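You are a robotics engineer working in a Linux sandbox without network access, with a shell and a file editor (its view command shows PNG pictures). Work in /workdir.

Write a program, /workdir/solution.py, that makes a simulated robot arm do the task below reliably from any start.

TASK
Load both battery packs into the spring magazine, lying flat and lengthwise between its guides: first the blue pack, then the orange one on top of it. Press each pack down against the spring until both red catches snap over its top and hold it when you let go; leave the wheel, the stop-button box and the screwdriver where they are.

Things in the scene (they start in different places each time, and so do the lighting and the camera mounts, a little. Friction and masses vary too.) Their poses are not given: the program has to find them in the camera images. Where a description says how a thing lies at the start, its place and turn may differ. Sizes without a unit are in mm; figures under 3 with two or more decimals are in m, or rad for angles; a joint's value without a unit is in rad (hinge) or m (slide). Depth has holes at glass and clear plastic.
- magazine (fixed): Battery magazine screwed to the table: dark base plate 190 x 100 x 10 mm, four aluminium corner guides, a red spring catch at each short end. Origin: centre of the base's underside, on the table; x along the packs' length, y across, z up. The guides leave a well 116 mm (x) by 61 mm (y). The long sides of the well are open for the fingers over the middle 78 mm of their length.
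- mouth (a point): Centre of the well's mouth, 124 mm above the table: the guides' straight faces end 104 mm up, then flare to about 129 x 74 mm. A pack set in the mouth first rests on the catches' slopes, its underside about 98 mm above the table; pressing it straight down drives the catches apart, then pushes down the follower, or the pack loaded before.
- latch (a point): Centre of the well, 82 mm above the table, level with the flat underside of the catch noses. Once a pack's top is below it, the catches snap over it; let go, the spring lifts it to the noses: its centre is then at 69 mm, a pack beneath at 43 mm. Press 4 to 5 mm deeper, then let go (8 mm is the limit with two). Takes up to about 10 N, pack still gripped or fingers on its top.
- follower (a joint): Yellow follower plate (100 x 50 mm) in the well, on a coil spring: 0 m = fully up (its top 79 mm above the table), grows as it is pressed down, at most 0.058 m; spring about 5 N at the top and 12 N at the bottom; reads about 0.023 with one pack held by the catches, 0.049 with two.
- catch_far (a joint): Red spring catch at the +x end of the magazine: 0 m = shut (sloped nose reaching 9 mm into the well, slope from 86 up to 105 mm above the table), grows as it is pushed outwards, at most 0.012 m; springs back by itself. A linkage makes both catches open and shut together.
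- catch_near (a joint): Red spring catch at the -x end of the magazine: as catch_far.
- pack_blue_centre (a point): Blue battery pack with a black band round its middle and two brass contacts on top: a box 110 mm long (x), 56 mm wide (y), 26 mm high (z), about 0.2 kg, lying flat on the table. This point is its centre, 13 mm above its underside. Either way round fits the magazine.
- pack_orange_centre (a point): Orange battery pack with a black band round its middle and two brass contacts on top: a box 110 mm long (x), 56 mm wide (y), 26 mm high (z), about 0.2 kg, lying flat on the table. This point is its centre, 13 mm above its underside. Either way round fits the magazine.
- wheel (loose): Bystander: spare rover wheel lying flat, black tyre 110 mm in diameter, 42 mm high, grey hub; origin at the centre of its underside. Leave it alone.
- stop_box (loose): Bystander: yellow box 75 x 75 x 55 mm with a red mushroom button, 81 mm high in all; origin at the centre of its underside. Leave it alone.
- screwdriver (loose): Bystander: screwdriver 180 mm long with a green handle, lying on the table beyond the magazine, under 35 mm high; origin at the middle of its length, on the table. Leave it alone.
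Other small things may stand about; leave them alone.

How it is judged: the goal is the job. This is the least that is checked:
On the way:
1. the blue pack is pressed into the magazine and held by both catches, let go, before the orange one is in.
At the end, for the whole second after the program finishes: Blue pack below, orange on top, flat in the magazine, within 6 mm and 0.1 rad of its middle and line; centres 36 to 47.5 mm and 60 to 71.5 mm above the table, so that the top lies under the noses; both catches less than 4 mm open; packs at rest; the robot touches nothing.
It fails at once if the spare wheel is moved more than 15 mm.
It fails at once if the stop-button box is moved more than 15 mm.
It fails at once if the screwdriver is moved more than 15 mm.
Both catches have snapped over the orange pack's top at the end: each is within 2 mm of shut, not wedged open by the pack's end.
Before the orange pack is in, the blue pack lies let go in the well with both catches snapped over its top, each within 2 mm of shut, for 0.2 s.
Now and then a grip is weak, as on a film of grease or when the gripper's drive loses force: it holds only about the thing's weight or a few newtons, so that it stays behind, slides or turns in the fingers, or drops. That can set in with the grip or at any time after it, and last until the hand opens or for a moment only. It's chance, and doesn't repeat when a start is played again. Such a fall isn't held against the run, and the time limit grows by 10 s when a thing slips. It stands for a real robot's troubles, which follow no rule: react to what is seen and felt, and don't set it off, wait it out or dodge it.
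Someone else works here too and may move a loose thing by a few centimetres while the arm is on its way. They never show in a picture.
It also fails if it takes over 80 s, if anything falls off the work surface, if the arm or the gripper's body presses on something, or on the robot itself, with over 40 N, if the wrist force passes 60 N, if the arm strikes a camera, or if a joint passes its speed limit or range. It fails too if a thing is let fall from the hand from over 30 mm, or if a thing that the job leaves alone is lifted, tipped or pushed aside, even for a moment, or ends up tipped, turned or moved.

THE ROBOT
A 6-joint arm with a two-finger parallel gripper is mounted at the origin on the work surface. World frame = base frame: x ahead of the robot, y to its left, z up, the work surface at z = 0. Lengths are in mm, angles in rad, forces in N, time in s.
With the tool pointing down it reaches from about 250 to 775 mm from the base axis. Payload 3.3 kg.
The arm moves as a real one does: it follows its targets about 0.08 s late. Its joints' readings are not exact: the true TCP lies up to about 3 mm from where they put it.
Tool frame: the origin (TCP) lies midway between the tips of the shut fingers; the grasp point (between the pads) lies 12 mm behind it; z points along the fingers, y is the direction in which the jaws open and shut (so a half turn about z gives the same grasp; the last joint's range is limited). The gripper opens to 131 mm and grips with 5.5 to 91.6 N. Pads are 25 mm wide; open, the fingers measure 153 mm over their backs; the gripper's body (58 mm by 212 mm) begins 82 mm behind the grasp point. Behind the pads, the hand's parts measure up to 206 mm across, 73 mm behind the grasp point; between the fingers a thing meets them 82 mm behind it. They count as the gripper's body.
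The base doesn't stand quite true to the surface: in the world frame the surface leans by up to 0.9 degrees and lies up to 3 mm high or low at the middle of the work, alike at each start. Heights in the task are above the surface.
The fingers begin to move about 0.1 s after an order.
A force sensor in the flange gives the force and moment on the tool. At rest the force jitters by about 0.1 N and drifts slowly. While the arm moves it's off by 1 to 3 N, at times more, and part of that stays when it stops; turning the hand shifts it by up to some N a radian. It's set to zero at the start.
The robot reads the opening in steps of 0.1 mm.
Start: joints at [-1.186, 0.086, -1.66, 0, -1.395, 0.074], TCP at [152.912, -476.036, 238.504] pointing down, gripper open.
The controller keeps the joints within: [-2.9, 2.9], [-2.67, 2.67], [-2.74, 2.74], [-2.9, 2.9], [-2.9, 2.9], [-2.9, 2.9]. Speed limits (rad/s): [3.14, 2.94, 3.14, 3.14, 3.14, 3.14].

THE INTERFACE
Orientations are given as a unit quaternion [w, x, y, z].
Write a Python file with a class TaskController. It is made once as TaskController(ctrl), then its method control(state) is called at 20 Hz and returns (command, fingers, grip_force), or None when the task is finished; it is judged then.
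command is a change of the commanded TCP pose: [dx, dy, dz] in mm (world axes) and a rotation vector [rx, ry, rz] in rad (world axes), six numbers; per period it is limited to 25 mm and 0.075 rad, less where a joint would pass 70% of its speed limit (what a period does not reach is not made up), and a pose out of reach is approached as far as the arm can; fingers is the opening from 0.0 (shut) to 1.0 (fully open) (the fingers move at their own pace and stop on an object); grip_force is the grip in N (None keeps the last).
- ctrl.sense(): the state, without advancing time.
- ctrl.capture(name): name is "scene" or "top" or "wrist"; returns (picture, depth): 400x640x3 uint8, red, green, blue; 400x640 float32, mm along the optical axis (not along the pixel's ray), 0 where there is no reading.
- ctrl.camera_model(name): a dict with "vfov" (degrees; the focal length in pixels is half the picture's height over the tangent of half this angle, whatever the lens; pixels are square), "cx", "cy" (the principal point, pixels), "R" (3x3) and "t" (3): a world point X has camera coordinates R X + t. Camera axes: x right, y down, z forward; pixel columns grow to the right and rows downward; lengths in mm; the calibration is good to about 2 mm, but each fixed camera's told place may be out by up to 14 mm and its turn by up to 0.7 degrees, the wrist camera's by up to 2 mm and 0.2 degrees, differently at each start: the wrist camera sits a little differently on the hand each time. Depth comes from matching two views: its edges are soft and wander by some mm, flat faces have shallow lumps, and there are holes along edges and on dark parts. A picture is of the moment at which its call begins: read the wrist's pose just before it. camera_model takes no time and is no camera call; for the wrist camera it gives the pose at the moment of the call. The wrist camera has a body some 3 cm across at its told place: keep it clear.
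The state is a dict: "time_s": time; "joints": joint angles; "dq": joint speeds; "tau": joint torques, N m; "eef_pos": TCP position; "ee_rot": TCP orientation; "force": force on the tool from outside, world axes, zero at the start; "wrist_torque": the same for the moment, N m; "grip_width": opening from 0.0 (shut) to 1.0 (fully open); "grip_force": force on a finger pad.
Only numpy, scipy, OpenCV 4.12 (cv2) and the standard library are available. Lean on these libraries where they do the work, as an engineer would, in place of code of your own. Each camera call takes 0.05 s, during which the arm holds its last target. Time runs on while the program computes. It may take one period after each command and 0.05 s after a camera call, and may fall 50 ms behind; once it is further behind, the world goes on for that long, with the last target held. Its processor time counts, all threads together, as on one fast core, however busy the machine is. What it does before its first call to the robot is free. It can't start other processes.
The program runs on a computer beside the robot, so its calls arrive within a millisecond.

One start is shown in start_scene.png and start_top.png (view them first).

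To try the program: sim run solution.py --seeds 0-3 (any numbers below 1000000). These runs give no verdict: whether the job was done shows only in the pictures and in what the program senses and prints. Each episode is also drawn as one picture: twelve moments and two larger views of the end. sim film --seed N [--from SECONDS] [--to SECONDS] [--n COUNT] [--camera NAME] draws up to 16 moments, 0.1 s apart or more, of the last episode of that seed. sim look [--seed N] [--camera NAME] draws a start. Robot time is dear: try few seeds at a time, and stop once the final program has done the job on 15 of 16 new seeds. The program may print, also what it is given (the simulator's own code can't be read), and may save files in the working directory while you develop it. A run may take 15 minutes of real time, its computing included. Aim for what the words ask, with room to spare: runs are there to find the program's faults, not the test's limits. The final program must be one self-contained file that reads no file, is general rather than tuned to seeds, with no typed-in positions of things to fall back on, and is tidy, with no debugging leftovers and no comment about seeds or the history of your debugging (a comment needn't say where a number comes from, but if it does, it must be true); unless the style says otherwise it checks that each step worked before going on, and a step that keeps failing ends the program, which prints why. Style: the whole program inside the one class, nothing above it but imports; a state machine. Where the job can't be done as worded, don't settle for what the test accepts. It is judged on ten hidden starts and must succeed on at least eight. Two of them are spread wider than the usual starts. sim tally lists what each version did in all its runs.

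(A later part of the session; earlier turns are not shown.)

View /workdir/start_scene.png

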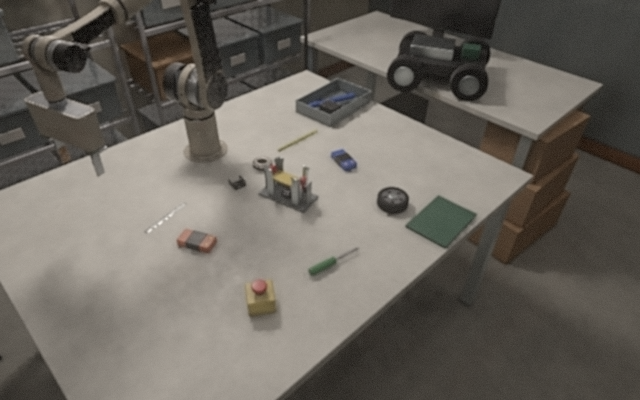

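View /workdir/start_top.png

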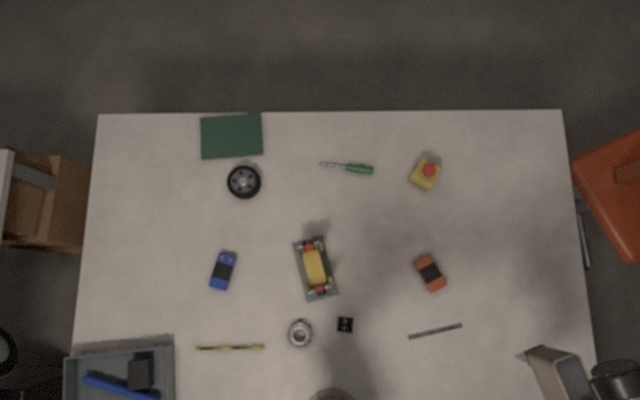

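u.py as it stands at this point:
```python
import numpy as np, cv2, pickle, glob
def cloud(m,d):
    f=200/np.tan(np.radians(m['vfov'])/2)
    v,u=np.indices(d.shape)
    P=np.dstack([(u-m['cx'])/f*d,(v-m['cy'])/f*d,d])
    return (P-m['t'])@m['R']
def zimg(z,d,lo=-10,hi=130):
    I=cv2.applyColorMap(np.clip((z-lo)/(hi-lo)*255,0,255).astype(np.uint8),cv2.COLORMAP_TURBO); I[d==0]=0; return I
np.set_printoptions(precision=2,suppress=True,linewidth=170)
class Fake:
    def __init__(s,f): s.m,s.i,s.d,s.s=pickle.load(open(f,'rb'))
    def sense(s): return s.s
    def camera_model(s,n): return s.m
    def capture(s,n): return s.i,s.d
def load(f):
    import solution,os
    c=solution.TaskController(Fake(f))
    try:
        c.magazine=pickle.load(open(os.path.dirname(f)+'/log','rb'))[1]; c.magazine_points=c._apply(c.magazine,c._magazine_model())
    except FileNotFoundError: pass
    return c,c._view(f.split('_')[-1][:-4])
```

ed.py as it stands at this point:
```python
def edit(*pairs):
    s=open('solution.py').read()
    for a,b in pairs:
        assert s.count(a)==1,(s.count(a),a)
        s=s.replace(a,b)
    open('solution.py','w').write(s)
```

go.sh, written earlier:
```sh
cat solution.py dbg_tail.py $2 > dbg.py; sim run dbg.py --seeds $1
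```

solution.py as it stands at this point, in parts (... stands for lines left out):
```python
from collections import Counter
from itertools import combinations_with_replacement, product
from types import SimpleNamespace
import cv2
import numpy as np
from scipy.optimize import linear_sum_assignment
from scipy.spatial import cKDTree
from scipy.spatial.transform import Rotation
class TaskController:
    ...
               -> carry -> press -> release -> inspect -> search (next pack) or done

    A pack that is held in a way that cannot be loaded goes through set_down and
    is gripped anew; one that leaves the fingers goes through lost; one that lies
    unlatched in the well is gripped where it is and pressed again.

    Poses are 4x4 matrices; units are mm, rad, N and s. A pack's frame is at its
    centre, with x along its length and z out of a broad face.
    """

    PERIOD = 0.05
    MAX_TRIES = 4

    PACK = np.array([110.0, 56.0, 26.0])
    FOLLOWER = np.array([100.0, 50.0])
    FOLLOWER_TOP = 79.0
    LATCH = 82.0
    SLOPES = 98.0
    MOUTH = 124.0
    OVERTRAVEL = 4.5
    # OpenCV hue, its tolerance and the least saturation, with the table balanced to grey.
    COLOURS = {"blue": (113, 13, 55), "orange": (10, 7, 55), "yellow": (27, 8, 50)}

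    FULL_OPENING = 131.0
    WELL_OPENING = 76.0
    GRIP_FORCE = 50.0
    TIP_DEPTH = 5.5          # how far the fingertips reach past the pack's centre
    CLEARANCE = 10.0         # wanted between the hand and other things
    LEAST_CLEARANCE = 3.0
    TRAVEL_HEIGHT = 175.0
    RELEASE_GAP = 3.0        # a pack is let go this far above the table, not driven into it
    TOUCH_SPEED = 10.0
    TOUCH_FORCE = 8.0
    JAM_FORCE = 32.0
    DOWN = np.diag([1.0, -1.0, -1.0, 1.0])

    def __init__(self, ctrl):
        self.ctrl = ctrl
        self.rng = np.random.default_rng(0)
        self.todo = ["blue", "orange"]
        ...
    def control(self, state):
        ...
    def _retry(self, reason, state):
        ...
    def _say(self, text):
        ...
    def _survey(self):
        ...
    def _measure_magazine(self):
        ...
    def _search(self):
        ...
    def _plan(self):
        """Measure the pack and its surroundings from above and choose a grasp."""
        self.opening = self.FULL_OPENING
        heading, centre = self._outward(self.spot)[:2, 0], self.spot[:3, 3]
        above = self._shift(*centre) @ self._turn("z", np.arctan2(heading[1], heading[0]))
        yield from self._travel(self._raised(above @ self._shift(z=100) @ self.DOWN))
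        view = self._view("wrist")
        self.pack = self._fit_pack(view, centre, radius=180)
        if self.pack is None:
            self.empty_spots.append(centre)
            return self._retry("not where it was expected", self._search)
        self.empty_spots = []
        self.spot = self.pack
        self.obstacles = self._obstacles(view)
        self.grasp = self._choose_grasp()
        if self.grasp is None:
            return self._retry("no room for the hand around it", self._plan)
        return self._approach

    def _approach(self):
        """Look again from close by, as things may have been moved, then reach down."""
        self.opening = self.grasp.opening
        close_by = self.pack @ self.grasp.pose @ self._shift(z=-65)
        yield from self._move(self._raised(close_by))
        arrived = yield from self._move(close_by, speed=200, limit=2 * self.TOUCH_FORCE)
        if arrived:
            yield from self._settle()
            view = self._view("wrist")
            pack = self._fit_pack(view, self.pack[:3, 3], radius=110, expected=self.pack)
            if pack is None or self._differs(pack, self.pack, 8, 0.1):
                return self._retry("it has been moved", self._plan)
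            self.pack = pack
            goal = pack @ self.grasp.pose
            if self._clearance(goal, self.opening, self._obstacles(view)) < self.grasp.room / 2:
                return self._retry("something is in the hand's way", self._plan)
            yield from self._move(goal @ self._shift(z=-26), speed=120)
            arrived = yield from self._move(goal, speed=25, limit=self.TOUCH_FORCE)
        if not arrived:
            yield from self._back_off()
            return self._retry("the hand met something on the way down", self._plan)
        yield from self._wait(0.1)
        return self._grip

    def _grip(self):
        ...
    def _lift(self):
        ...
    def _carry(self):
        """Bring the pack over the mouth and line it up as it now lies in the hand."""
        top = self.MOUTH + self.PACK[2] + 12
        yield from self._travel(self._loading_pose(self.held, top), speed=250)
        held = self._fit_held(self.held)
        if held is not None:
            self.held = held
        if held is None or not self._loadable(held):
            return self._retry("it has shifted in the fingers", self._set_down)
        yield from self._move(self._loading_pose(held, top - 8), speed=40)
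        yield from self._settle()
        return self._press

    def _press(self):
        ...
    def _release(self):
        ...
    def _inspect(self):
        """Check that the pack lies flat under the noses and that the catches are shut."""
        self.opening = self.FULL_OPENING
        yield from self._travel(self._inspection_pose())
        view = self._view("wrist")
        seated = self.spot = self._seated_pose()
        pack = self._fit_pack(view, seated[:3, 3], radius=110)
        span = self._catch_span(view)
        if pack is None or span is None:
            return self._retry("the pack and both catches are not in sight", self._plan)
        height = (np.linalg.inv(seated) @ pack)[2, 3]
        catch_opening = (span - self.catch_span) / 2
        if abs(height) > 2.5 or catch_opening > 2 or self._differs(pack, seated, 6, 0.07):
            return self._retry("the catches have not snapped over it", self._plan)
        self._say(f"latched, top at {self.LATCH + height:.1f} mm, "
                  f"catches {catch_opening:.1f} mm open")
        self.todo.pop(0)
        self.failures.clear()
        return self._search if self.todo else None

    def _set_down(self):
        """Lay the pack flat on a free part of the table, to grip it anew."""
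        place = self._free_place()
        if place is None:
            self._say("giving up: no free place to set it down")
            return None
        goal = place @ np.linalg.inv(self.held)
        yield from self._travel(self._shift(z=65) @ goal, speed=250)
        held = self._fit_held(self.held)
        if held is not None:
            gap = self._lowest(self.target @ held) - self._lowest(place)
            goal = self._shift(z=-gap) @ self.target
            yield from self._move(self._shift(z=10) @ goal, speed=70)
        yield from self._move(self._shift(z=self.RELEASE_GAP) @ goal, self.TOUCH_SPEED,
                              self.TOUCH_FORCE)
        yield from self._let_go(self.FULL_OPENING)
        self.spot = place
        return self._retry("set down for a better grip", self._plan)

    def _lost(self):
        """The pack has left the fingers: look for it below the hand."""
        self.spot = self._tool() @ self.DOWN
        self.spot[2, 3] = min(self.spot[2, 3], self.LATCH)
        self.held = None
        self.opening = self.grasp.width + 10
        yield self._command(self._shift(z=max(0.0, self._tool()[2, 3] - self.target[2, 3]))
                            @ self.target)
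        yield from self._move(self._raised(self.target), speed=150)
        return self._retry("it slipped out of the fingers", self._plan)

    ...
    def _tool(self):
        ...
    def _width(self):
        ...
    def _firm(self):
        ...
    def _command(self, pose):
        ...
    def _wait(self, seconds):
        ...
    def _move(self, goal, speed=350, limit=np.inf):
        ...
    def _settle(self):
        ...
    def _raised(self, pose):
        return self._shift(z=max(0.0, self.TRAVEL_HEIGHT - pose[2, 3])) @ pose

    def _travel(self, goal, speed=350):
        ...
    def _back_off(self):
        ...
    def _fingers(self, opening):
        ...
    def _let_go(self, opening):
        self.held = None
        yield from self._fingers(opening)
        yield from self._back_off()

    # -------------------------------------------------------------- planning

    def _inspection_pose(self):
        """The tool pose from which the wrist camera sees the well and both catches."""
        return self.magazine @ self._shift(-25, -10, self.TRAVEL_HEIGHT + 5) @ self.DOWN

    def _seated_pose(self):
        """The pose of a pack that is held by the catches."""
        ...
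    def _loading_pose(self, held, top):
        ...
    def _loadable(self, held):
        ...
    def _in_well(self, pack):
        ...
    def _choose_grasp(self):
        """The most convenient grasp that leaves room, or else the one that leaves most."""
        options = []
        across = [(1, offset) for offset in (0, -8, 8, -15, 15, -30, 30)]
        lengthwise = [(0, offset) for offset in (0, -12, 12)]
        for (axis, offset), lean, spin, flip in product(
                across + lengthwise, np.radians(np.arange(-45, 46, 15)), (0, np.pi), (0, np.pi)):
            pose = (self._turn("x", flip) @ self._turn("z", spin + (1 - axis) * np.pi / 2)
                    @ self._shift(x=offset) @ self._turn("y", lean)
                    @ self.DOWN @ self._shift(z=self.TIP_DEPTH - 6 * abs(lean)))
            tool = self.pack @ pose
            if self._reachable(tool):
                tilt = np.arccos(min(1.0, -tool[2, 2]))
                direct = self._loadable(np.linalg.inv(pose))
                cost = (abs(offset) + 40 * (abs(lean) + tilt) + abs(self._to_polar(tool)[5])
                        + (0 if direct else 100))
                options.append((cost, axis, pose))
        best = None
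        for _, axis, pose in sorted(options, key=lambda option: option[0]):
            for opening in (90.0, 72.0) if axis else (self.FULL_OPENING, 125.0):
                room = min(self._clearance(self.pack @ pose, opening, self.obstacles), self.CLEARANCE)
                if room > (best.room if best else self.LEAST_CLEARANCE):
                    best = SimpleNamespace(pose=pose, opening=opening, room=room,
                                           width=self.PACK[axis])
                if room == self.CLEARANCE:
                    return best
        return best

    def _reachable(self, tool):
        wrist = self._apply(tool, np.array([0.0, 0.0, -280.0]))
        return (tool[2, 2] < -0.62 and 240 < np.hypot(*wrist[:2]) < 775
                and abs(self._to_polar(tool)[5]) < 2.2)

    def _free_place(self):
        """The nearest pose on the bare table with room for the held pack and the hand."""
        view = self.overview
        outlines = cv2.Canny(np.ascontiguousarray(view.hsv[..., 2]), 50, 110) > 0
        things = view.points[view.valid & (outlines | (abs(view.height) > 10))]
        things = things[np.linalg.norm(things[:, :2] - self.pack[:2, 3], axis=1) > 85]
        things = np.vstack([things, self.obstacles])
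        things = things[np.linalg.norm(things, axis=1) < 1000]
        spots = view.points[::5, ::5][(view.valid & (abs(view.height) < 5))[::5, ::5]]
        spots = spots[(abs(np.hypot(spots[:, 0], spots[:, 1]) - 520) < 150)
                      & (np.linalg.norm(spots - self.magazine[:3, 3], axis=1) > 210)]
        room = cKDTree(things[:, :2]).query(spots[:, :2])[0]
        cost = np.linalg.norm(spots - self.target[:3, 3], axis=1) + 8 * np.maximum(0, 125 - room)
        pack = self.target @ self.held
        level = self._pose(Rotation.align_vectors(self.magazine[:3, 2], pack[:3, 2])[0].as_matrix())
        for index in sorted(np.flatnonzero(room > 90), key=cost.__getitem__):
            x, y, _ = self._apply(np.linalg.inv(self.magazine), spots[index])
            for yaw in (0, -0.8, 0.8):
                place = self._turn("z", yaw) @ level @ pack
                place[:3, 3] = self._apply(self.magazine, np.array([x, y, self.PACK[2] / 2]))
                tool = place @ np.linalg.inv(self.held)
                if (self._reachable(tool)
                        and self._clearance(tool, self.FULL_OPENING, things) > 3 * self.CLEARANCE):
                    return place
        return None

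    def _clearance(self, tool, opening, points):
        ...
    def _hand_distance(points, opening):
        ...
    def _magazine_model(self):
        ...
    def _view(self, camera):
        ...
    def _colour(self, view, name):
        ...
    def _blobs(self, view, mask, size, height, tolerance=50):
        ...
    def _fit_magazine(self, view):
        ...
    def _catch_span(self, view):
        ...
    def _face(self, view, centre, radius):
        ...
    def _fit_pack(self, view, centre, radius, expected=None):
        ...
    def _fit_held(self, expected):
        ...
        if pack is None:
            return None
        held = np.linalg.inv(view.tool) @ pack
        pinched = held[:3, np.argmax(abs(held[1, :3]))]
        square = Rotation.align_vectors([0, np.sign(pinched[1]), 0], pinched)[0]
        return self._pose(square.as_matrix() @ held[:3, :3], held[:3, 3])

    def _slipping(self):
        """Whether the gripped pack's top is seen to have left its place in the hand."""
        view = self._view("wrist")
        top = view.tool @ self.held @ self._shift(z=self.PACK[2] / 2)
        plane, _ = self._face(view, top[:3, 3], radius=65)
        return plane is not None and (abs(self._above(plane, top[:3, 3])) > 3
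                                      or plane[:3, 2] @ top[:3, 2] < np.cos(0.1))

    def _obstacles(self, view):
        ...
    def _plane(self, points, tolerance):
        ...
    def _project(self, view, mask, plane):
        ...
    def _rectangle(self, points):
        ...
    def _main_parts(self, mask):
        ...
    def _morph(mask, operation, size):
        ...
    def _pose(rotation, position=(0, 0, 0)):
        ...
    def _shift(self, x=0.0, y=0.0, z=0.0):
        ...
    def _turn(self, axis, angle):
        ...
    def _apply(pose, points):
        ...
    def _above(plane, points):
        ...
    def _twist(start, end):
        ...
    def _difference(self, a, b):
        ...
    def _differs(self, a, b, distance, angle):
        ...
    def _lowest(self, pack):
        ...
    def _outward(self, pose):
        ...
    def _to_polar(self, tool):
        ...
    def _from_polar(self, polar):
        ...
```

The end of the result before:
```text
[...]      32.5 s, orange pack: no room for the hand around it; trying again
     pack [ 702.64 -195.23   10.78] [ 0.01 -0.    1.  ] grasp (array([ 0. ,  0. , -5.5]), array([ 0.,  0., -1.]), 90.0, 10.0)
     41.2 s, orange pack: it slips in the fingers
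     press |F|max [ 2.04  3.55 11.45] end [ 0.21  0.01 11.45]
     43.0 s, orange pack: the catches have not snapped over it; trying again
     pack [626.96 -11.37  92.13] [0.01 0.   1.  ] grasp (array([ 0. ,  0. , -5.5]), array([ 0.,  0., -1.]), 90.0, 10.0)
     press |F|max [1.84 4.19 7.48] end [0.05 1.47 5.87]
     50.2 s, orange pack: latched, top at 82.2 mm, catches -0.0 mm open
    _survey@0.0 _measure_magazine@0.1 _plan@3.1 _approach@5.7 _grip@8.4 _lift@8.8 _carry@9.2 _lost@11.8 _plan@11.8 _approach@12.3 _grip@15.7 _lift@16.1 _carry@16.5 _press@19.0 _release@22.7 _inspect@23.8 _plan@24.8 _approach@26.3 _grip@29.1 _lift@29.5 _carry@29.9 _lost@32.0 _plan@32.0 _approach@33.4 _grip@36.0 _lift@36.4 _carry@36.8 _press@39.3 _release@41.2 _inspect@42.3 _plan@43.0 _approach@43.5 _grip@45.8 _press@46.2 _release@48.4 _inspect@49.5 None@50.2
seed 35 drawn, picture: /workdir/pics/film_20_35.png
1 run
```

```bash
cd /workdir; python3 - <<'E'
from u import *
import os
T=[]
for d in sorted(glob.glob('d/r*')):
    L,M=pickle.load(open(d+'/log','rb'))
    dq=np.array([abs(s['dq']) for n,s in L]);k=dq.max(1).argmax()
    if dq.max()>1.7: print('speed',d,L[k][0],L[k][1]['time_s'],dq[k],L[k][1]['joints'])
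    ts=[L[i][1]['time_s'] for i in range(1,len(L)) if L[i][0]=='_approach' and L[i-1][0]!='_approach']
    if len(ts)<2: continue
    for t,col in ((ts[0],'blue'),(ts[-1],'orange')):
        f=min(glob.glob(d+'/*wrist.pkl'),key=lambda f:abs(float(f.split('/')[-1][:5])-t));c,v=load(f);c.todo=[col]
        p=c._fit_pack(v,v.tool[:3,3]*[1,1,0],120)
        if p is None: continue
        xy=c._project(v,v.valid,p@c._shift(z=13));h=v.hsv[v.valid]
        r=[np.median(h[(abs(xy[:,0]-s*41)<4)&(abs(abs(xy[:,1])-y)<2.5),0]) for s in(1,-1) for y in (14,0)]
        print(col,np.array(r))
        g=np.mgrid[-60:60:.5,-32:32:.5];P=c._apply(p,np.dstack([g[0],g[1],g[0]*0+13]))@c.ctrl.m['R'].T+c.ctrl.m['t'];m=c.ctrl.m;F=200/np.tan(np.radians(m['vfov'])/2)
        T.append(cv2.remap(c.ctrl.i,(P[...,0]/P[...,2]*F+m['cx']).astype('f4'),(P[...,1]/P[...,2]*F+m['cy']).astype('f4'),1)[...,::-1])
cv2.imwrite('m.png',np.vstack([np.hstack(T[i:i+10]) for i in (0,10,20)]))
E
```

View /workdir/m.png

```text
blue [113. 113.  17. 113.]
speed d/r34861936362 _inspect 35.25 [0.09 1.6  1.97 0.2  1.34 0.13] [-0.07  0.39 -1.44  0.02 -1.44  0.19]
blue [ 18. 112. 112. 112.]
orange [10. 10. 18. 10.]
blue [113. 113.  18. 113.]
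orange [18. 10. 10. 10.]
blue [113. 113.  16. 114.]
orange [16.  8.  8.  8.]
blue [ 16. 113. 114. 114.]
orange [16.  8.  8.  8.]
blue [112. 112.  18. 112.]
orange [17.  9.  9.  9.]
blue [112. 112.  17. 113.]
orange [ 8.  8. 17.  8.]
blue [ 14. 113. 114. 115.]
orange [14.5 10.  10.  10. ]
blue [113. 113.  17. 113.]
orange [ 8.  8. 17.  8.]
blue [113. 113.  18. 113.]
orange [11. 11. 18. 11.]
blue [113. 112.  19. 113.]
orange [18. 10. 10. 10.]
speed d/r60256015417 _approach 11.525 [0.55 0.01 0.21 0.78 0.   1.99] [ 0.42  0.05 -1.93 -0.42 -1.09  0.97]
blue [ 15. 113. 113. 113.]
blue [113. 112.  19. 113.]
orange [18. 10. 10. 10.]
blue [ 15. 113. 113. 113.]
orange [15.  9.  9.  9.]
speed d/r8665744562 _approach 19.4333 [0.51 0.04 0.32 0.93 0.   2.17] [ 0.89 -0.06 -2.07 -0.47 -0.96  0.88]
blue [113. 112.  19. 113.]
orange [18. 10. 10. 10.]
speed d/r91285406959 _approach 14.4333 [0.08 1.13 2.27 0.5  0.93 0.59] [-0.19  1.31 -0.21  0.51 -2.32  0.05]
blue [ 18. 112. 112. 112.]
orange [18.  8.  8.  8.]
```

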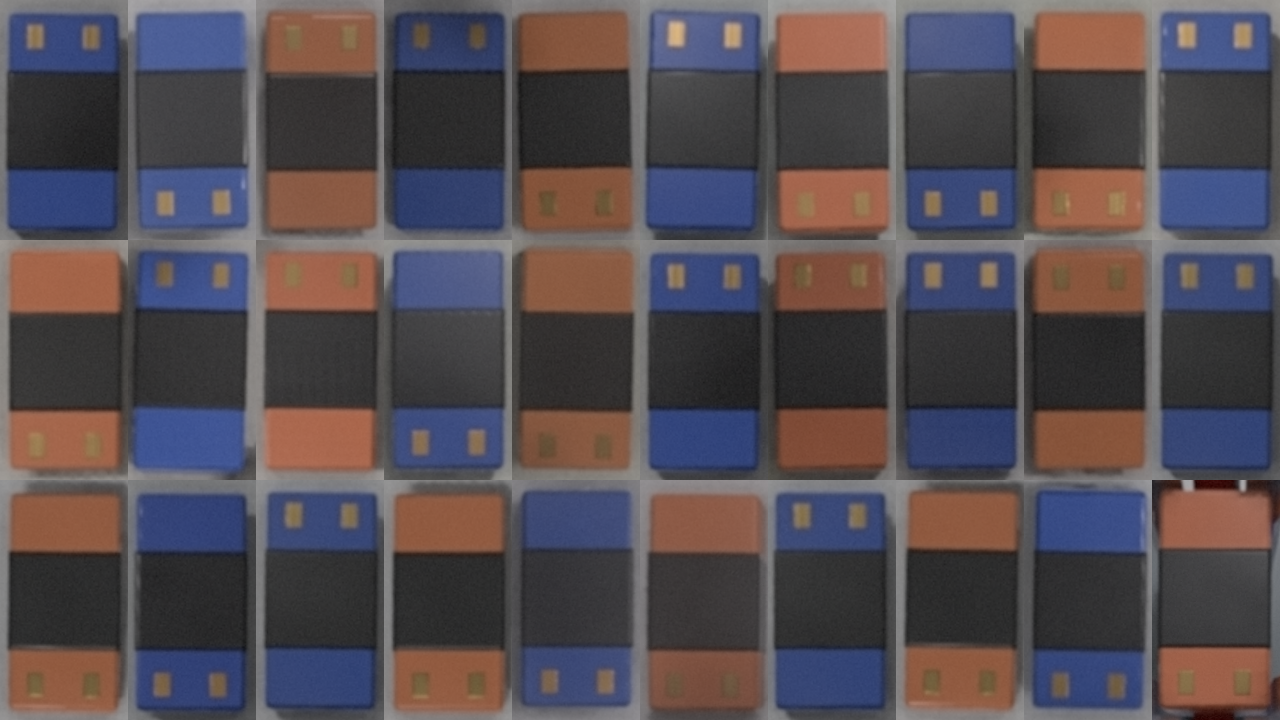

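```bash
cd /workdir; python3 - <<'E'
from ed import edit
s=open('solution.py').read()
old=s[s.index("        for (axis, offset), lean, spin, flip"):s.index("        best = None")]
edit(
("MAX_TRIES = 4","MAX_TRIES = 5"),
("    FOLLOWER = np","""    # Which face of a pack should be up when it is set down, best first.
    FACES = np.array([(0, 0, 1), (0, 1, 0), (0, -1, 0), (0, 0, -1), (1, 0, 0), (-1, 0, 0)])
    FOLLOWER = np"""),
("z out of a broad face.","z out of the face with the contacts."),
(old,'''        for (axis, offset), lean, spin in product(
                across + lengthwise, np.radians(np.arange(-180, 180, 15)), (0, np.pi)):
            pose = (self._turn("z", spin + (1 - axis) * np.pi / 2)
                    @ self._shift(x=offset) @ self._turn("y", lean)
                    @ self.DOWN @ self._shift(z=self.TIP_DEPTH * np.cos(2 * lean)))
            tool, held = self.pack @ pose, np.linalg.inv(pose)
            extent = abs(held[2, :3]) @ self.PACK / 2
            if held[2, 3] - extent > -70 and self._reachable(tool):
                tilt = np.arccos(min(1.0, -tool[2, 2]))
                detour = 0 if self._loadable(held) else 1 + self._best_face(held)
                cost = (abs(offset) + 40 * (abs(np.sin(lean)) + tilt) + 150 * detour
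                        + abs(self._to_polar(tool)[5]) + max(0.0, self._reach(tool) - 720))
                options.append((cost, axis, pose))
'''),
("""        wrist = self._apply(tool, np.array([0.0, 0.0, -280.0]))
        return (tool[2, 2] < -0.62 and 240 < np.hypot(*wrist[:2]) < 775
                and abs(self._to_polar(tool)[5]) < 2.2)
""","""        return (tool[2, 2] < -np.cos(self.MAX_TILT) and 250 < self._reach(tool) < 770
                and abs(self._to_polar(tool)[5]) < 2.2)

    def _best_face(self, held):
        \"\"\"Index of the best face that the hand can turn upward with this grip.\"\"\"
        return np.argmax(self.FACES @ held[2, :3] < -np.cos(self.MAX_TILT - 0.05))
"""),
("    def _reachable(self",'''    def _reach(self, tool):
        """The wrist's distance from the base axis."""
        return np.hypot(*(tool @ self._shift(z=-280))[:2, 3])

    def _reachable(self'''),
("    TRAVEL_HEIGHT = 175.0\n","    TRAVEL_HEIGHT = 175.0\n    CARRY_GAP = 16.0         # between a carried pack and the top of the guides\n    CARRY_SPEED = 190.0\n    MAX_TILT = 0.9\n"),
("        level = self._pose(Rotation.align_vectors(self.magazine[:3, 2], pack[:3, 2])[0].as_matrix())\n",
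"""        face = self.FACES[self._best_face(self.held)]
        level = Rotation.align_vectors(self.magazine[:3, 2], pack[:3, :3] @ face)[0]
        pack = self._pose(level.as_matrix()) @ pack
        z = abs(face) @ self.PACK / 2
"""),
("(0, -0.8, 0.8):","(0, -0.8, 0.8, -1.6, 1.6):"),
("@ level @ pack","@ pack"),
("[x, y, self.PACK[2] / 2]","[x, y, z]"),
("Lay the pack flat on a free part","Put the pack on a free part"),
("""        return self._shift(z=max(0.0, self.TRAVEL_HEIGHT - pose[2, 3])) @ pose
""","""        \"\"\"The tool pose, lifted until the hand and what it holds pass over the magazine.\"\"\"
        if self.held is None:
            rise = self.TRAVEL_HEIGHT - pose[2, 3]
        else:
            guides = self.magazine[2, 3] + self.MOUTH
            rise = guides + self.CARRY_GAP - self._lowest(pose @ self.held)
        return self._shift(z=rise) @ pose if rise > 2 else pose
"""),
("top = self.MOUTH + self.PACK[2] + 12","top = self.MOUTH + self.CARRY_GAP + self.PACK[2]"),
("top), speed=250)","top), self.CARRY_SPEED)"),
("@ goal, speed=250)","@ goal, self.CARRY_SPEED)"),
("top - 8), speed=40","top - 10), speed=40"),
("""        self.obstacles = self._obstacles(view)
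        self.grasp =""","""        self.obstacles = self._obstacles(view)
        if self.failures:  # after a mishap any face may be up
            if self.pack[2, 2] < 0.6:
                side = np.sign(self.target[:3, 1] @ self.pack[:3, 2])
                yield from self._travel(self.target @ self._shift(-40, 130 * side))
                view = self._view("wrist")
            if self._contacts_seen(view) != (self._above(self.pack, view.eye) > 0):
                self.pack = self.pack @ self._turn("x", np.pi)
        self.grasp ="""),
("""                side = np.sign(self.target[:3, 1] @ self.pack[:3, 2])
                yield from self._travel(self.target @ self._shift(-40, 130 * side))
""","""                aside = self._shift(*140 * self.pack[:2, 2]) @ self._viewing_pose(self.pack)
                yield from self._travel(aside @ self._shift(x=-40))
"""),
("""        heading, centre = self._outward(self.spot)[:2, 0], self.spot[:3, 3]
        above = self._shift(*centre) @ self._turn("z", np.arctan2(heading[1], heading[0]))
        yield from self._travel(self._raised(above @ self._shift(z=100) @ self.DOWN))
""","""        centre = self.spot[:3, 3]
        yield from self._travel(self._viewing_pose(self.spot))
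"""),
("    def _inspection_pose(self",'''    def _viewing_pose(self, pack):
        """The tool pose from which the wrist camera sees a pack and its surroundings."""
        x, y = self._outward(pack)[:2, 0]
        above = self._shift(*pack[:3, 3]) @ self._turn("z", np.arctan2(y, x)) @ self._shift(z=100)
        return self._raised(above @ self.DOWN)

    def _inspection_pose(self'''),
("    def _slipping(self",'''    def _contacts_seen(self, view):
        """Whether the broad face turned to the camera has patches of another hue at one end."""
        side = np.sign(self._above(self.pack, view.eye))
        face = self.pack @ self._shift(z=side * self.PACK[2] / 2)
        x, y, _ = self._project(view, view.valid, face).T
        hue = view.hsv[view.valid][:, 0].astype(float)
        for end in (abs(x - 42) < 5, abs(x + 42) < 5):
            contacts, between = hue[end & (abs(abs(y) - 14) < 5)], hue[end & (abs(y) < 4)]
            if len(contacts) and len(between):
                if np.mean(abs(contacts - np.median(between)) > 3) > 0.25:
                    return True
        return False

    def _slipping(self'''),
("""speed=150)
        return self._retry("it slipped out""","""speed=150)
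        yield from self._wait(0.6)
        return self._retry("it slipped out"""),
("look for it below the hand.","let it come to rest and look for it below the hand."),
("the pack and both catches are not in sight","it is not seen under the catches"),
)
E
sh go.sh 34 c1.py | grep -v -e ' mag (' -e held
cat > c3.py <<'E'
B2=TaskController
class TaskController(B2):
    # rolls the orange pack upside down first, using the program's own moves
    def _plan(s):
        if s.todo[0]=='orange':
            n=s.failures['set down for a better grip']
            s.FACES=Base.FACES[[3,1,2,0,4,5]] if n<2 else Base.FACES; s.block=n<2
        return (yield from super()._plan())
    block=False
    def _loadable(s,h): return not s.block and super()._loadable(h)
    def __init__(s,c): super().__init__(c); s.todo=['orange']
E
sh go.sh 32 c3.py | grep -v -e ' mag ('
```

```text
seed 34: ran (53.94 s, 0.94 s of it while the program computed)
  peaks (forces smoothed over 0.04 s; joint_speed as a share of its limit): {'wrist_N': 9.64, 'joint_speed': 0.5}
  printed:
    d/r62285498714
     pack [507.43 279.25  11.38] [0.01 0.   1.  ] grasp (array([ 0. ,  0. , -5.5]), array([ 0.,  0., -1.]), 90.0, 10.0)
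     10.9 s, blue pack: it slipped out of the fingers; trying again
     pack [541.48  70.11  12.73] [0. 0. 1.] grasp (array([ 0.  , 10.77, -4.6 ]), array([-0.  , -0.26, -0.97]), 131.0, 10.0)
     22.1 s, blue pack: set down for a better grip; trying again
     pack [334.56 214.23  11.84] [0.01 0.   1.  ] grasp (array([ 0. ,  0. , -5.5]), array([ 0.,  0., -1.]), 90.0, 10.0)
     press |F|max [6.57 1.58 9.93] end [ 1.34 -1.53  8.3 ]
     37.2 s, blue pack: latched, top at 82.2 mm, catches 0.1 mm open
     pack [ 469.37 -301.06   15.7 ] [0. 0. 1.] grasp (array([ 0. ,  0. , -5.5]), array([ 0.,  0., -1.]), 90.0, 10.0)
     45.0 s, orange pack: it slipped out of the fingers; trying again
     pack [526.5  -33.6  102.46] [-0.02  0.01  1.  ] grasp (array([ 0. ,  0. , -5.5]), array([ 0.,  0., -1.]), 90.0, 10.0)
     press |F|max [4.87 6.   7.93] end [0.37 2.58 5.17]
     52.5 s, orange pack: latched, top at 82.2 mm, catches 0.2 mm open
    _survey@0.0 _measure_magazine@0.1 _plan@3.0 _approach@4.5 _grip@7.2 _lift@7.6 _carry@8.1 _lost@10.0 _plan@10.9 _approach@11.4 _grip@15.7 _lift@16.1 _set_down@16.6 _plan@22.1 _approach@24.6 _grip@27.3 _lift@27.7 _carry@28.1 _press@31.6 _release@35.4 _inspect@36.5 _plan@37.2 _approach@38.3 _grip@40.9 _lift@41.3 _carry@41.7 _lost@44.1 _plan@45.0 _approach@45.5 _grip@47.9 _press@48.3 _release@50.8 _inspect@51.8 None@52.5
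seed 34 drawn, picture: /workdir/pics/film_21_34.png
1 run
seed 32: ran (92.03 s, 1.13 s of it while the program computed)
  peaks (forces smoothed over 0.04 s; joint_speed as a share of its limit): {'wrist_N': 8.15, 'joint_speed': 0.74}
  printed:
    d/r75028409067
     pack [ 610.84 -246.22   15.32] [0.   0.01 1.  ] grasp (array([-0., -0., -0.]), array([-0.  , -0.71, -0.71]), 131.0, 10.0)
     held 10.0 (array([ 0.22, -0.66, -0.09]), 0.705) w 109.6 f 50.0
     held 10.4 (array([ 0.1 , -1.1 , -0.21]), 0.705) w 109.6 f 50.0
     held 14.1 (array([-2.81, -0.99,  1.75]), 0.753) w 109.5 f 50.0
     16.7 s, orange pack: set down for a better grip; trying again
     pack [ 579.08 -198.96   30.04] [-0.41 -0.91 -0.01] grasp (array([ 0., 12., -0.]), array([-0.  , -0.71,  0.71]), 131.0, 10.0)
     held 24.7 (array([-8.81, -0.09,  9.33]), 0.71) w 109.5 f 50.0
     held 25.1 (array([-9.21, -0.1 ,  9.03]), 0.709) w 109.5 f 50.0
     held 28.5 (array([-9.8 , -0.07, 13.67]), 0.748) w 109.3 f 50.0
     31.1 s, orange pack: set down for a better grip; trying again
     pack [ 529.13 -181.15   14.94] [-0.  0. -1.] grasp (array([ 0.,  0., -0.]), array([-0.  , -0.71,  0.71]), 131.0, 10.0)
     held 38.7 (array([-0.2 , -1.23,  1.51]), -0.706) w 109.6 f 50.0
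     held 39.1 (array([-0.4 , -1.14,  1.33]), -0.707) w 109.6 f 50.0
     held 43.0 (array([-0.42, -0.95,  1.21]), -0.706) w 109.6 f 50.0
     45.6 s, orange pack: set down for a better grip; trying again
     pack [ 477.45 -166.45   29.79] [-0.89  0.45  0.01] grasp (array([ 0.,  0., -0.]), array([ 0.  ,  0.71, -0.71]), 131.0, 10.0)
     56.3 s, orange pack: the grip did not take; trying again
     pack [ 471.22 -204.86   29.91] [-0.97  0.25  0.  ] grasp (array([ 0.,  0., -0.]), array([ 0.  ,  0.71, -0.71]), 131.0, 10.0)
     held 68.6 (array([ 0.69, -0.54,  1.96]), -0.704) w 109.5 f 50.0
     held 69.1 (array([ 0.82, -0.44,  2.09]), -0.702) w 109.5 f 50.0
     held 72.7 (array([ 0.7 , -0.95,  1.9 ]), -0.703) w 109.5 f 50.0
     75.4 s, orange pack: set down for a better grip; trying again
     pack [ 430.65 -198.68   15.09] [-0.  0.  1.] grasp (array([ 0. ,  0. , -5.5]), array([ 0.,  0., -1.]), 90.0, 10.0)
     held 81.2 (array([-0.24, -0.51, -3.13]), 0.009) w 55.6 f 50.0
     held 81.6 (array([-0.62, -0.62, -3.13]), 0.008) w 55.6 f 50.0
     held 84.5 (array([-0.62, -0.83, -3.12]), 0.008) w 55.6 f 50.0
     press |F|max [7.29 1.87 8.76] end [1.83 0.55 8.17]
     90.7 s, orange pack: latched, top at 82.2 mm, catches 0.4 mm open
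    _survey@0.0 _measure_magazine@0.1 _plan@3.4 _approach@4.9 _grip@9.6 _lift@10.0 _set_down@10.4 _plan@16.7 _approach@20.1 _grip@24.3 _lift@24.7 _set_down@25.1 _plan@31.1 _approach@33.7 _grip@38.3 _lift@38.7 _set_down@39.1 _plan@45.6 _approach@49.1 _grip@53.9 _plan@56.3 _approach@63.4 _grip@68.2 _lift@68.6 _set_down@69.1 _plan@75.4 _approach@78.1 _grip@80.8 _lift@81.2 _carry@81.6 _press@85.0 _release@88.7 _inspect@89.8 None@90.7
seed 32 drawn, picture: /workdir/pics/film_22_32.png
1 run
```

```bash
cd /workdir; python3 - <<'E'
from u import *
L,M=pickle.load(open('d/r75028409067/log','rb'))
for n,s in L[::4]:
    if 53<s['time_s']<63.5: print(n,round(s['time_s'],1),s['eef_pos'].round(),s['joints'],s['force'].round(),round(s['grip_width']*131,1),round(s['grip_force']))
def near(d,t): return min(glob.glob(d+'/*wrist.pkl'),key=lambda f:abs(float(f.split('/')[-1][:5])-t))
I=[Fake(near('d/r75028409067',t)).i[...,::-1] for t in (25.1,28.5,51.5,54.3)]
cv2.imwrite('m.png',np.vstack([np.hstack(I[:2]),np.hstack(I[2:])]))
E
sim film --seed 32 --from 53 --to 62 --n 12 --camera scene
```

View /workdir/m.png

```text
_approach 53.0 [ 451. -147.   64.] [-0.43 -0.24 -2.67 -2.82 -0.08  2.84] [-0.  1.  1.] 131.0 0
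_approach 53.2 [ 455. -149.   60.] [-0.43 -0.21 -2.66 -2.88 -0.09  2.9 ] [-0.  0.  1.] 131.0 0
_approach 53.4 [ 461. -153.   55.] [-0.43 -0.17 -2.64 -2.88 -0.12  2.9 ] [0. 0. 1.] 131.0 0
_approach 53.6 [ 466. -153.   51.] [-0.42 -0.13 -2.63 -2.87 -0.14  2.9 ] [0. 1. 0.] 131.0 0
_approach 53.8 [ 468. -153.   50.] [-0.41 -0.12 -2.62 -2.87 -0.15  2.9 ] [-1.  1.  0.] 131.0 0
_grip 54.0 [ 468. -153.   50.] [-0.41 -0.12 -2.62 -2.87 -0.15  2.9 ] [-1.  0.  1.] 126.0 0
_grip 54.2 [ 468. -153.   50.] [-0.41 -0.12 -2.62 -2.87 -0.15  2.9 ] [-0.  1.  1.] 82.7 0
_grip 54.4 [ 468. -153.   50.] [-0.41 -0.12 -2.62 -2.87 -0.15  2.9 ] [-0.  1.  0.] 36.0 0
_grip 54.6 [ 468. -153.   50.] [-0.41 -0.12 -2.62 -2.87 -0.15  2.9 ] [-0.  1.  1.] 1.5 0
_grip 54.8 [ 468. -153.   50.] [-0.41 -0.12 -2.62 -2.87 -0.15  2.9 ] [-0.  1.  1.] 0.5 0
_grip 55.0 [ 468. -153.   50.] [-0.41 -0.12 -2.62 -2.87 -0.15  2.9 ] [-0.  0.  1.] 25.8 0
_grip 55.2 [ 468. -153.   50.] [-0.41 -0.12 -2.62 -2.87 -0.15  2.9 ] [-0.  0.  1.] 72.1 0
_grip 55.4 [ 468. -153.   50.] [-0.41 -0.12 -2.62 -2.87 -0.15  2.9 ] [-0.  0.  1.] 118.8 0
_grip 55.6 [ 468. -153.   50.] [-0.41 -0.12 -2.62 -2.87 -0.15  2.9 ] [-0.  0.  1.] 130.9 0
_grip 55.8 [ 468. -153.   50.] [-0.41 -0.12 -2.62 -2.87 -0.15  2.9 ] [-1.  1. -0.] 131.0 0
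_grip 56.0 [ 461. -151.   65.] [-0.39 -0.2  -2.66 -2.64 -0.12  2.68] [-2. -0.  1.] 131.0 0
_grip 56.2 [ 454. -144.   80.] [-0.32 -0.28 -2.71 -2.2  -0.14  2.3 ] [1. 1. 0.] 131.0 0
_plan 56.4 [ 448. -140.   90.] [-0.23 -0.34 -2.74 -1.84 -0.18  1.99] [-1.  1. -0.] 131.0 0
_plan 56.6 [ 446. -142.  108.] [-0.14 -0.39 -2.73 -1.41 -0.25  1.63] [ 0.  2. -0.] 131.0 0
_plan 56.8 [ 449. -142.  142.] [-0.07 -0.48 -2.68 -1.06 -0.34  1.32] [-1.  1.  2.] 131.0 0
_plan 57.0 [ 449. -142.  143.] [-0.07 -0.48 -2.67 -0.97 -0.34  1.19] [-0.  1.  0.] 131.0 0
_plan 57.2 [ 453. -143.  143.] [-0.09 -0.46 -2.61 -0.7  -0.34  0.82] [0. 1. 1.] 131.0 0
_plan 57.4 [ 458. -145.  144.] [-0.13 -0.42 -2.53 -0.39 -0.38  0.38] [-0.  2.  1.] 131.0 0
_plan 57.6 [ 463. -148.  144.] [-0.19 -0.35 -2.42 -0.12 -0.47 -0.06] [ 0.  0. -0.] 131.0 0
_plan 57.8 [ 472. -152.  144.] [-0.26 -0.25 -2.27  0.06 -0.61 -0.47] [1. 1. 1.] 131.0 0
_plan 58.0 [ 481. -156.  144.] [-0.3  -0.13 -2.13  0.11 -0.77 -0.76] [ 1. -0.  1.] 131.0 0
_plan 58.2 [ 490. -159.  144.] [-0.3  -0.02 -2.    0.11 -0.9  -0.97] [ 1. -0.  1.] 131.0 0
_plan 58.4 [ 496. -164.  143.] [-0.3   0.07 -1.89  0.08 -1.   -1.13] [ 1.  2. -0.] 131.0 0
_plan 58.6 [ 501. -166.  143.] [-0.28  0.13 -1.82  0.05 -1.08 -1.23] [ 1.  2. -1.] 131.0 0
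_plan 58.8 [ 504. -168.  143.] [-0.27  0.17 -1.78  0.04 -1.11 -1.29] [ 2.  2. -0.] 131.0 0
_plan 59.0 [ 504. -168.  142.] [-0.27  0.17 -1.78  0.03 -1.12 -1.31] [1. 2. 0.] 131.0 0
_plan 59.2 [ 486. -167.  158.] [-0.27  0.16 -1.76  0.01 -1.21 -1.34] [1. 1. 1.] 131.0 0
_plan 59.4 [ 479. -167.  178.] [-0.26  0.14 -1.74 -0.   -1.26 -1.37] [1. 2. 1.] 131.0 0
_plan 59.7 [ 478. -167.  179.] [-0.26  0.14 -1.74 -0.   -1.27 -1.36] [ 1.  2. -0.] 131.0 0
_plan 59.9 [ 481. -168.  181.] [-0.26  0.14 -1.73 -0.   -1.27 -1.3 ] [ 2.  2. -0.] 131.0 0
_plan 60.1 [ 486. -169.  181.] [-0.26  0.15 -1.72 -0.   -1.27 -1.2 ] [ 1.  2. -0.] 131.0 0
_plan 60.3 [ 493. -171.  181.] [-0.26  0.17 -1.7  -0.   -1.27 -1.06] [ 1.  1. -0.] 131.0 0
_plan 60.5 [ 501. -173.  181.] [-0.26  0.19 -1.67 -0.   -1.27 -0.88] [ 2.  1. -0.] 131.0 0
_plan 60.7 [ 511. -175.  181.] [-0.26  0.21 -1.64 -0.   -1.28 -0.67] [1. 1. 1.] 131.0 0
_plan 60.9 [ 522. -178.  181.] [-0.26  0.24 -1.61 -0.   -1.29 -0.44] [ 2.  2. -0.] 131.0 0
_plan 61.1 [ 534. -181.  181.] [-0.26  0.27 -1.57 -0.01 -1.29 -0.19] [2. 0. 1.] 131.0 0
_plan 61.3 [ 547. -184.  182.] [-0.26  0.31 -1.53 -0.01 -1.3   0.07] [-0. -2.  0.] 131.0 0
_plan 61.5 [ 559. -188.  182.] [-0.26  0.34 -1.49 -0.01 -1.31  0.34] [ 1. -0.  0.] 131.0 0
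_plan 61.7 [ 571. -191.  182.] [-0.26  0.37 -1.44 -0.01 -1.33  0.59] [-0.  0.  1.] 131.0 0
_plan 61.9 [ 582. -194.  182.] [-0.26  0.4  -1.4  -0.01 -1.34  0.83] [ 2. -1.  1.] 131.0 0
_plan 62.1 [ 593. -196.  182.] [-0.26  0.43 -1.37 -0.01 -1.35  1.04] [ 0. -0. -1.] 131.0 0
_plan 62.3 [ 601. -199.  182.] [-0.26  0.45 -1.33 -0.01 -1.36  1.22] [-1.  0. -0.] 131.0 0
_plan 62.5 [ 608. -200.  182.] [-0.26  0.47 -1.31 -0.01 -1.36  1.37] [-1. -1.  0.] 131.0 0
_plan 62.7 [ 614. -202.  182.] [-0.26  0.49 -1.29 -0.01 -1.37  1.48] [-1.  0.  0.] 131.0 0
_plan 62.9 [ 617. -202.  182.] [-0.26  0.49 -1.28 -0.   -1.37  1.54] [-1. -1. -0.] 131.0 0
_plan 63.1 [ 617. -202.  180.] [-0.26  0.5  -1.27 -0.   -1.37  1.56] [-1.  0.  0.] 131.0 0
_plan 63.3 [ 617. -201.  179.] [-0.26  0.5  -1.28 -0.   -1.37  1.56] [-1.  0.  1.] 131.0 0
picture: /workdir/pics/part_0_32.png
```

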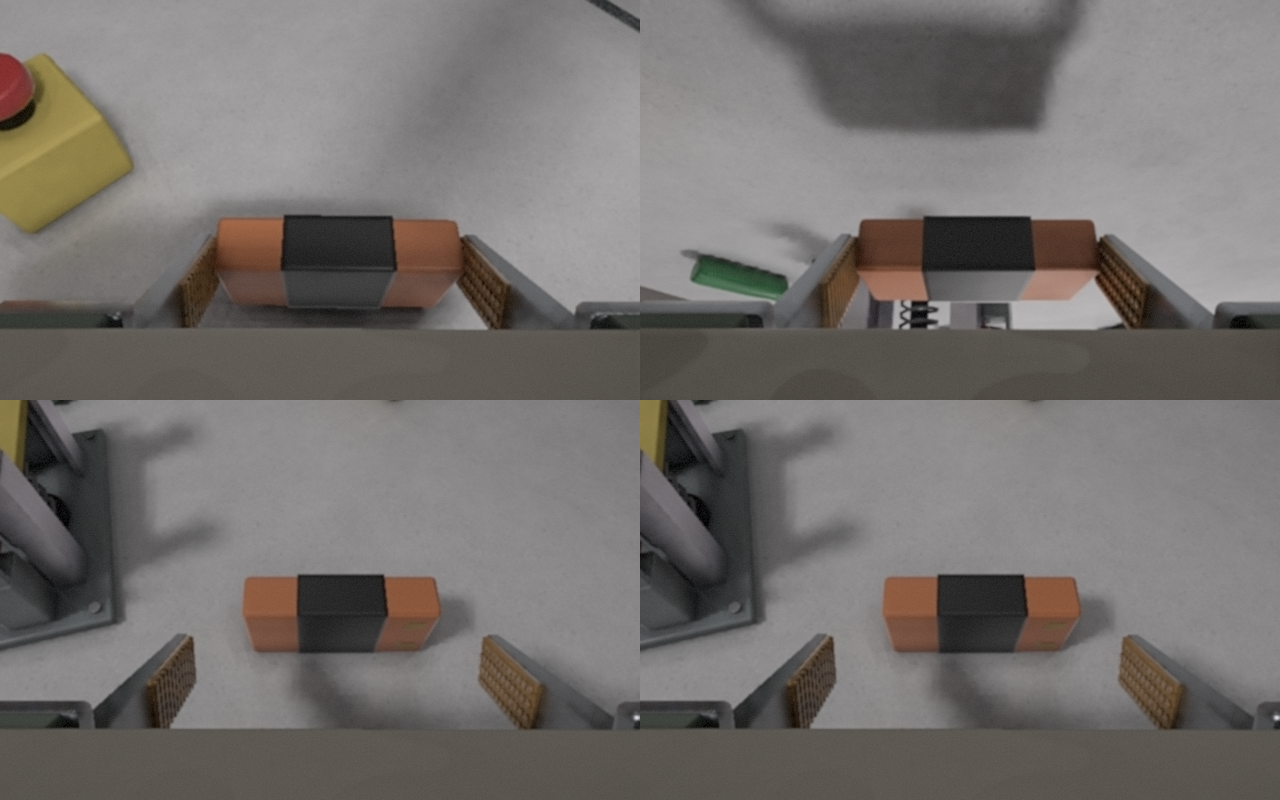

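```bash
cd /workdir; python3 - <<'E'
from u import *
from scipy.spatial.transform import Rotation as R
S=[s for d in ('d/r75028409067','d/r91285406959') for n,s in pickle.load(open(d+'/log','rb'))[0]]
A=[];b=[]
for s in S:
    q=s['joints'];e=np.array([np.cos(q[0]),np.sin(q[0]),0]);z=R.from_quat(s['ee_rot'],scalar_first=True).as_matrix()[:,2];p=s['eef_pos'];a=q[1];f=q[1]-q[2]
    A+=[[1,0,np.sin(a),np.cos(a),np.sin(f),np.cos(f),z@e],[0,1,np.cos(a),-np.sin(a),np.cos(f),-np.sin(f),z[2]]];b+=[p@e,p[2]]
x=np.linalg.lstsq(A,b,rcond=None)[0];print(x,(np.array(A)@x-b).std())
E
```

```text
[ 13.12 267.28 385.97   6.11 452.95  -2.17 339.58] 13.361548098263249
```

```bash
cd /workdir; python3 - <<'E'
from u import *
from scipy.spatial.transform import Rotation as R
S=[s for d in ('d/r75028409067','d/r91285406959') for n,s in pickle.load(open(d+'/log','rb'))[0]][::3]
for sg in (1,-1):
  A=[];b=[]
  for s in S:
    q=s['joints'];T=R.from_quat(s['ee_rot'],scalar_first=True).as_matrix()
    R1=R.from_euler('z',q[0]);R2=R1*R.from_euler('y',q[1]);R3=R2*R.from_euler('y',-q[2]);R4=R3*R.from_euler('z',sg*q[3])
    A.append(np.c_[R1.as_matrix(),R2.as_matrix()[:,[0,2]],R3.as_matrix()[:,[0,2]],R4.as_matrix()[:,:2],T[:,2]]);b.append(s['eef_pos'])
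  A=np.vstack(A);b=np.hstack(b);x=np.linalg.lstsq(A,b,rcond=None)[0];print(x,(A@x-b).std())
E
```

```text
[ -0.    13.48 278.99   0.   391.76   0.   472.2   -0.   -50.44 348.3 ] 3.208396671305409e-13
[  6.09 -29.68 271.59   4.56 392.16  -3.45 460.18   2.84   0.84 346.71] 15.298025073551944
```

```bash
cd /workdir; python3 - <<'E'
from ed import edit
s=open('solution.py').read()
old=s[s.index("    def _reach(self"):s.index("    def _best_face")]
edit(
(old,'''    def _reachable(self, tool):
        """Whether elbow and wrist stay well bent, and short of their limits, on the way in."""
        if tool[2, 2] > -np.cos(self.MAX_TILT) or abs(self._to_polar(tool)[5]) > 2.2:
            return False
        upper, fore = self.UPPER_ARM, self.FOREARM
        for back in (0, self.BACK_OFF):
            x, y, z = (tool @ self._shift(z=-self.WRIST_TO_TCP - back))[:3, 3]
            out, up = np.hypot(x, y), z - self.SHOULDER_HEIGHT
            cosine = (out**2 + up**2 - upper**2 - fore**2) / (2 * upper * fore)
            elbow = np.arccos(np.clip(cosine, -1, 1))
            slope = np.arctan2(up, out) - np.arctan2(upper * np.sin(elbow), fore + upper * cosine)
            wrist = slope - np.arctan2(tool[2, 2], tool[:2, 2] @ (x, y) / out)
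            if not (0.45 < elbow < 2.5 and 0.3 < wrist < 2.5 and out > 180):
                return False
        return True

'''),
(" + max(0.0, self._reach(tool) - 720)",""),
("if held[2, 3] - extent > -70 and","if extent - 70 < held[2, 3] < 3 and"),
("    FULL_OPENING = 131.0\n","    SHOULDER_HEIGHT, UPPER_ARM, FOREARM, WRIST_TO_TCP = 279.0, 392.0, 472.0, 348.0\n    FULL_OPENING = 131.0\n"),
("    TRAVEL_HEIGHT = 175.0\n","    BACK_OFF = 90.0\n    TRAVEL_HEIGHT = 175.0\n"),
("z=-90","z=-self.BACK_OFF"),
("""        z = abs(face) @""","""        if face[2] != 1:  # it has to be rolled on, which is easiest with its length radial
            x, y = self._outward(pack)[:2, 0]
            pack = self._turn("z", self._to_polar(self.target)[0] - np.arctan2(y, x)) @ pack
        z = abs(face) @"""),
("""        if not arrived:
            yield from self._back_off()
            return self._retry("the hand met something on the way down", self._plan)
        yield from self._wait(0.1)
""","""        if not arrived or self._differs(self._tool(), self.target, 8, 0.05):
            yield from self._back_off()
            return self._retry("the hand was stopped on the way down", self._plan)
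        yield from self._wait(0.1)
"""),
)
E
sed -i "s/DIST=.*/DIST={'blue':120,'orange':75}/" c2.py; sh go.sh 36,37 c2.py | grep -v -e ' mag (' -e held -e drawn
```

```text
seed 36: ran (72.78 s, 3.03 s of it while the program computed)
  peaks (forces smoothed over 0.04 s; joint_speed as a share of its limit): {'wrist_N': 7.26, 'joint_speed': 0.61}
  printed:
    d/r89680835715
     pack [ 439.75 -239.69   14.41] [0. 0. 1.] grasp (array([ 0. ,  0. , -5.5]), array([ 0.,  0., -1.]), 90.0, 10.0)
     10.8 s, blue pack: it slipped out of the fingers; trying again
     11.2 s, blue pack: not where it was expected; trying again
     pack [ 470.36 -304.73   15.02] [-0. -0. -1.] grasp (array([ 0.,  0., -0.]), array([-0.  , -0.71,  0.71]), 131.0, 10.0)
     24.2 s, blue pack: set down for a better grip; trying again
     pack [ 474.7  -380.9    30.53] [-0.55 -0.83  0.  ] grasp (array([-0., -0., -0.]), array([-0.  , -0.71, -0.71]), 131.0, 10.0)
     39.0 s, blue pack: set down for a better grip; trying again
     pack [ 475.98 -429.68   16.1 ] [-0.  0.  1.] grasp (array([ 0. ,  0. , -5.5]), array([ 0.,  0., -1.]), 90.0, 10.0)
     press |F|max [2.14 1.9  9.07] end [0.19 1.32 8.21]
     54.6 s, blue pack: latched, top at 82.2 mm, catches 0.0 mm open
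     pack [521.03 171.42  11.34] [0. 0. 1.] grasp (array([ 0. ,  0. , -5.5]), array([ 0.,  0., -1.]), 90.0, 10.0)
     63.5 s, orange pack: it slipped out of the fingers; trying again
     pack [511.31 -86.58 120.44] [-0.26 -0.97  0.02] grasp None
     64.8 s, orange pack: no room for the hand around it; trying again
     pack [511.25 -86.77 120.65] [-0.25 -0.97  0.02] grasp None
     66.5 s, orange pack: no room for the hand around it; trying again
     pack [510.43 -86.31 120.84] [-0.26 -0.97  0.02] grasp None
     68.2 s, orange pack: no room for the hand around it; trying again
     pack [511.12 -86.37 120.68] [-0.26 -0.97  0.02] grasp None
     69.8 s, orange pack: no room for the hand around it; trying again
     pack [510.96 -85.8  120.74] [-0.26 -0.97  0.02] grasp None
     71.4 s, orange pack: giving up, 5 times: no room for the hand around it
    _survey@0.0 _measure_magazine@0.1 _plan@3.6 _approach@4.7 _grip@7.5 _lift@7.9 _carry@8.3 _lost@9.9 _plan@10.8 _approach@12.3 _grip@17.1 _lift@17.6 _set_down@18.0 _plan@24.2 _approach@27.8 _grip@31.9 _lift@32.3 _set_down@32.8 _plan@39.0 _approach@41.8 _grip@44.6 _lift@45.0 _carry@45.4 _press@49.0 _release@52.9 _inspect@53.9 _plan@54.6 _approach@56.7 _grip@59.5 _lift@59.9 _carry@60.3 _lost@62.6 _plan@63.5 None@71.4
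seed 37: ran (82.4 s, 2.95 s of it while the program computed)
  peaks (forces smoothed over 0.04 s; joint_speed as a share of its limit): {'wrist_N': 11.83, 'joint_speed': 0.67}
  printed:
    d/r89680108056
     pack [ 509.3  -339.08   14.25] [0. 0. 1.] grasp (array([ 0. ,  0. , -5.5]), array([ 0.,  0., -1.]), 90.0, 10.0)
     12.6 s, blue pack: it slipped out of the fingers; trying again
     pack [ 523.26 -185.21   12.33] [-0.01 -0.01 -1.  ] grasp (array([ 0.,  0., -0.]), array([-0.  , -0.71,  0.71]), 131.0, 10.0)
     15.9 s, blue pack: it has been moved; trying again
     pack [ 524.95 -187.05   12.93] [-0. -0. -1.] grasp (array([ 0.,  0., -0.]), array([-0.  , -0.71,  0.71]), 131.0, 10.0)
     29.9 s, blue pack: set down for a better grip; trying again
     pack [ 433.84 -472.8    30.38] [-0.32 -0.95  0.01] grasp (array([-0., -0., -0.]), array([-0.  , -0.71, -0.71]), 131.0, 10.0)
     44.9 s, blue pack: set down for a better grip; trying again
     pack [ 434.3  -485.94   15.64] [0. 0. 1.] grasp (array([ 0. ,  0. , -5.5]), array([ 0.,  0., -1.]), 90.0, 10.0)
     press |F|max [2.92 1.31 9.51] end [-0.75  0.34  8.37]
     61.3 s, blue pack: latched, top at 82.2 mm, catches -0.2 mm open
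     pack [518.17 291.81   9.77] [0.01 0.01 1.  ] grasp (array([ 0. ,  0. , -5.5]), array([ 0.,  0., -1.]), 90.0, 10.0)
     69.6 s, orange pack: it slipped out of the fingers; trying again
     pack [539.98  -5.71 119.53] [-0.22 -0.41  0.89] grasp (array([-15. ,   0. ,  -5.5]), array([ 0.,  0., -1.]), 90.0, 10.0)
     press |F|max [ 8.7   3.34 11.59] end [-0.04 -0.68  9.61]
     81.0 s, orange pack: latched, top at 82.3 mm, catches -0.4 mm open
    _survey@0.0 _measure_magazine@0.1 _plan@4.1 _approach@5.6 _grip@8.6 _lift@9.0 _carry@9.4 _lost@11.7 _plan@12.6 _approach@13.0 _plan@15.9 _approach@18.6 _grip@23.1 _lift@23.5 _set_down@23.9 _plan@29.9 _approach@33.6 _grip@38.1 _lift@38.5 _set_down@38.9 _plan@44.9 _approach@47.7 _grip@50.6 _lift@51.0 _carry@51.5 _press@55.8 _release@59.6 _inspect@60.6 _plan@61.3 _approach@62.7 _grip@65.4 _lift@65.8 _carry@66.2 _lost@68.7 _plan@69.6 _approach@70.0 _grip@72.9 _lift@73.3 _carry@73.7 _press@75.5 _release@79.2 _inspect@80.3 None@81.0
2 run
```

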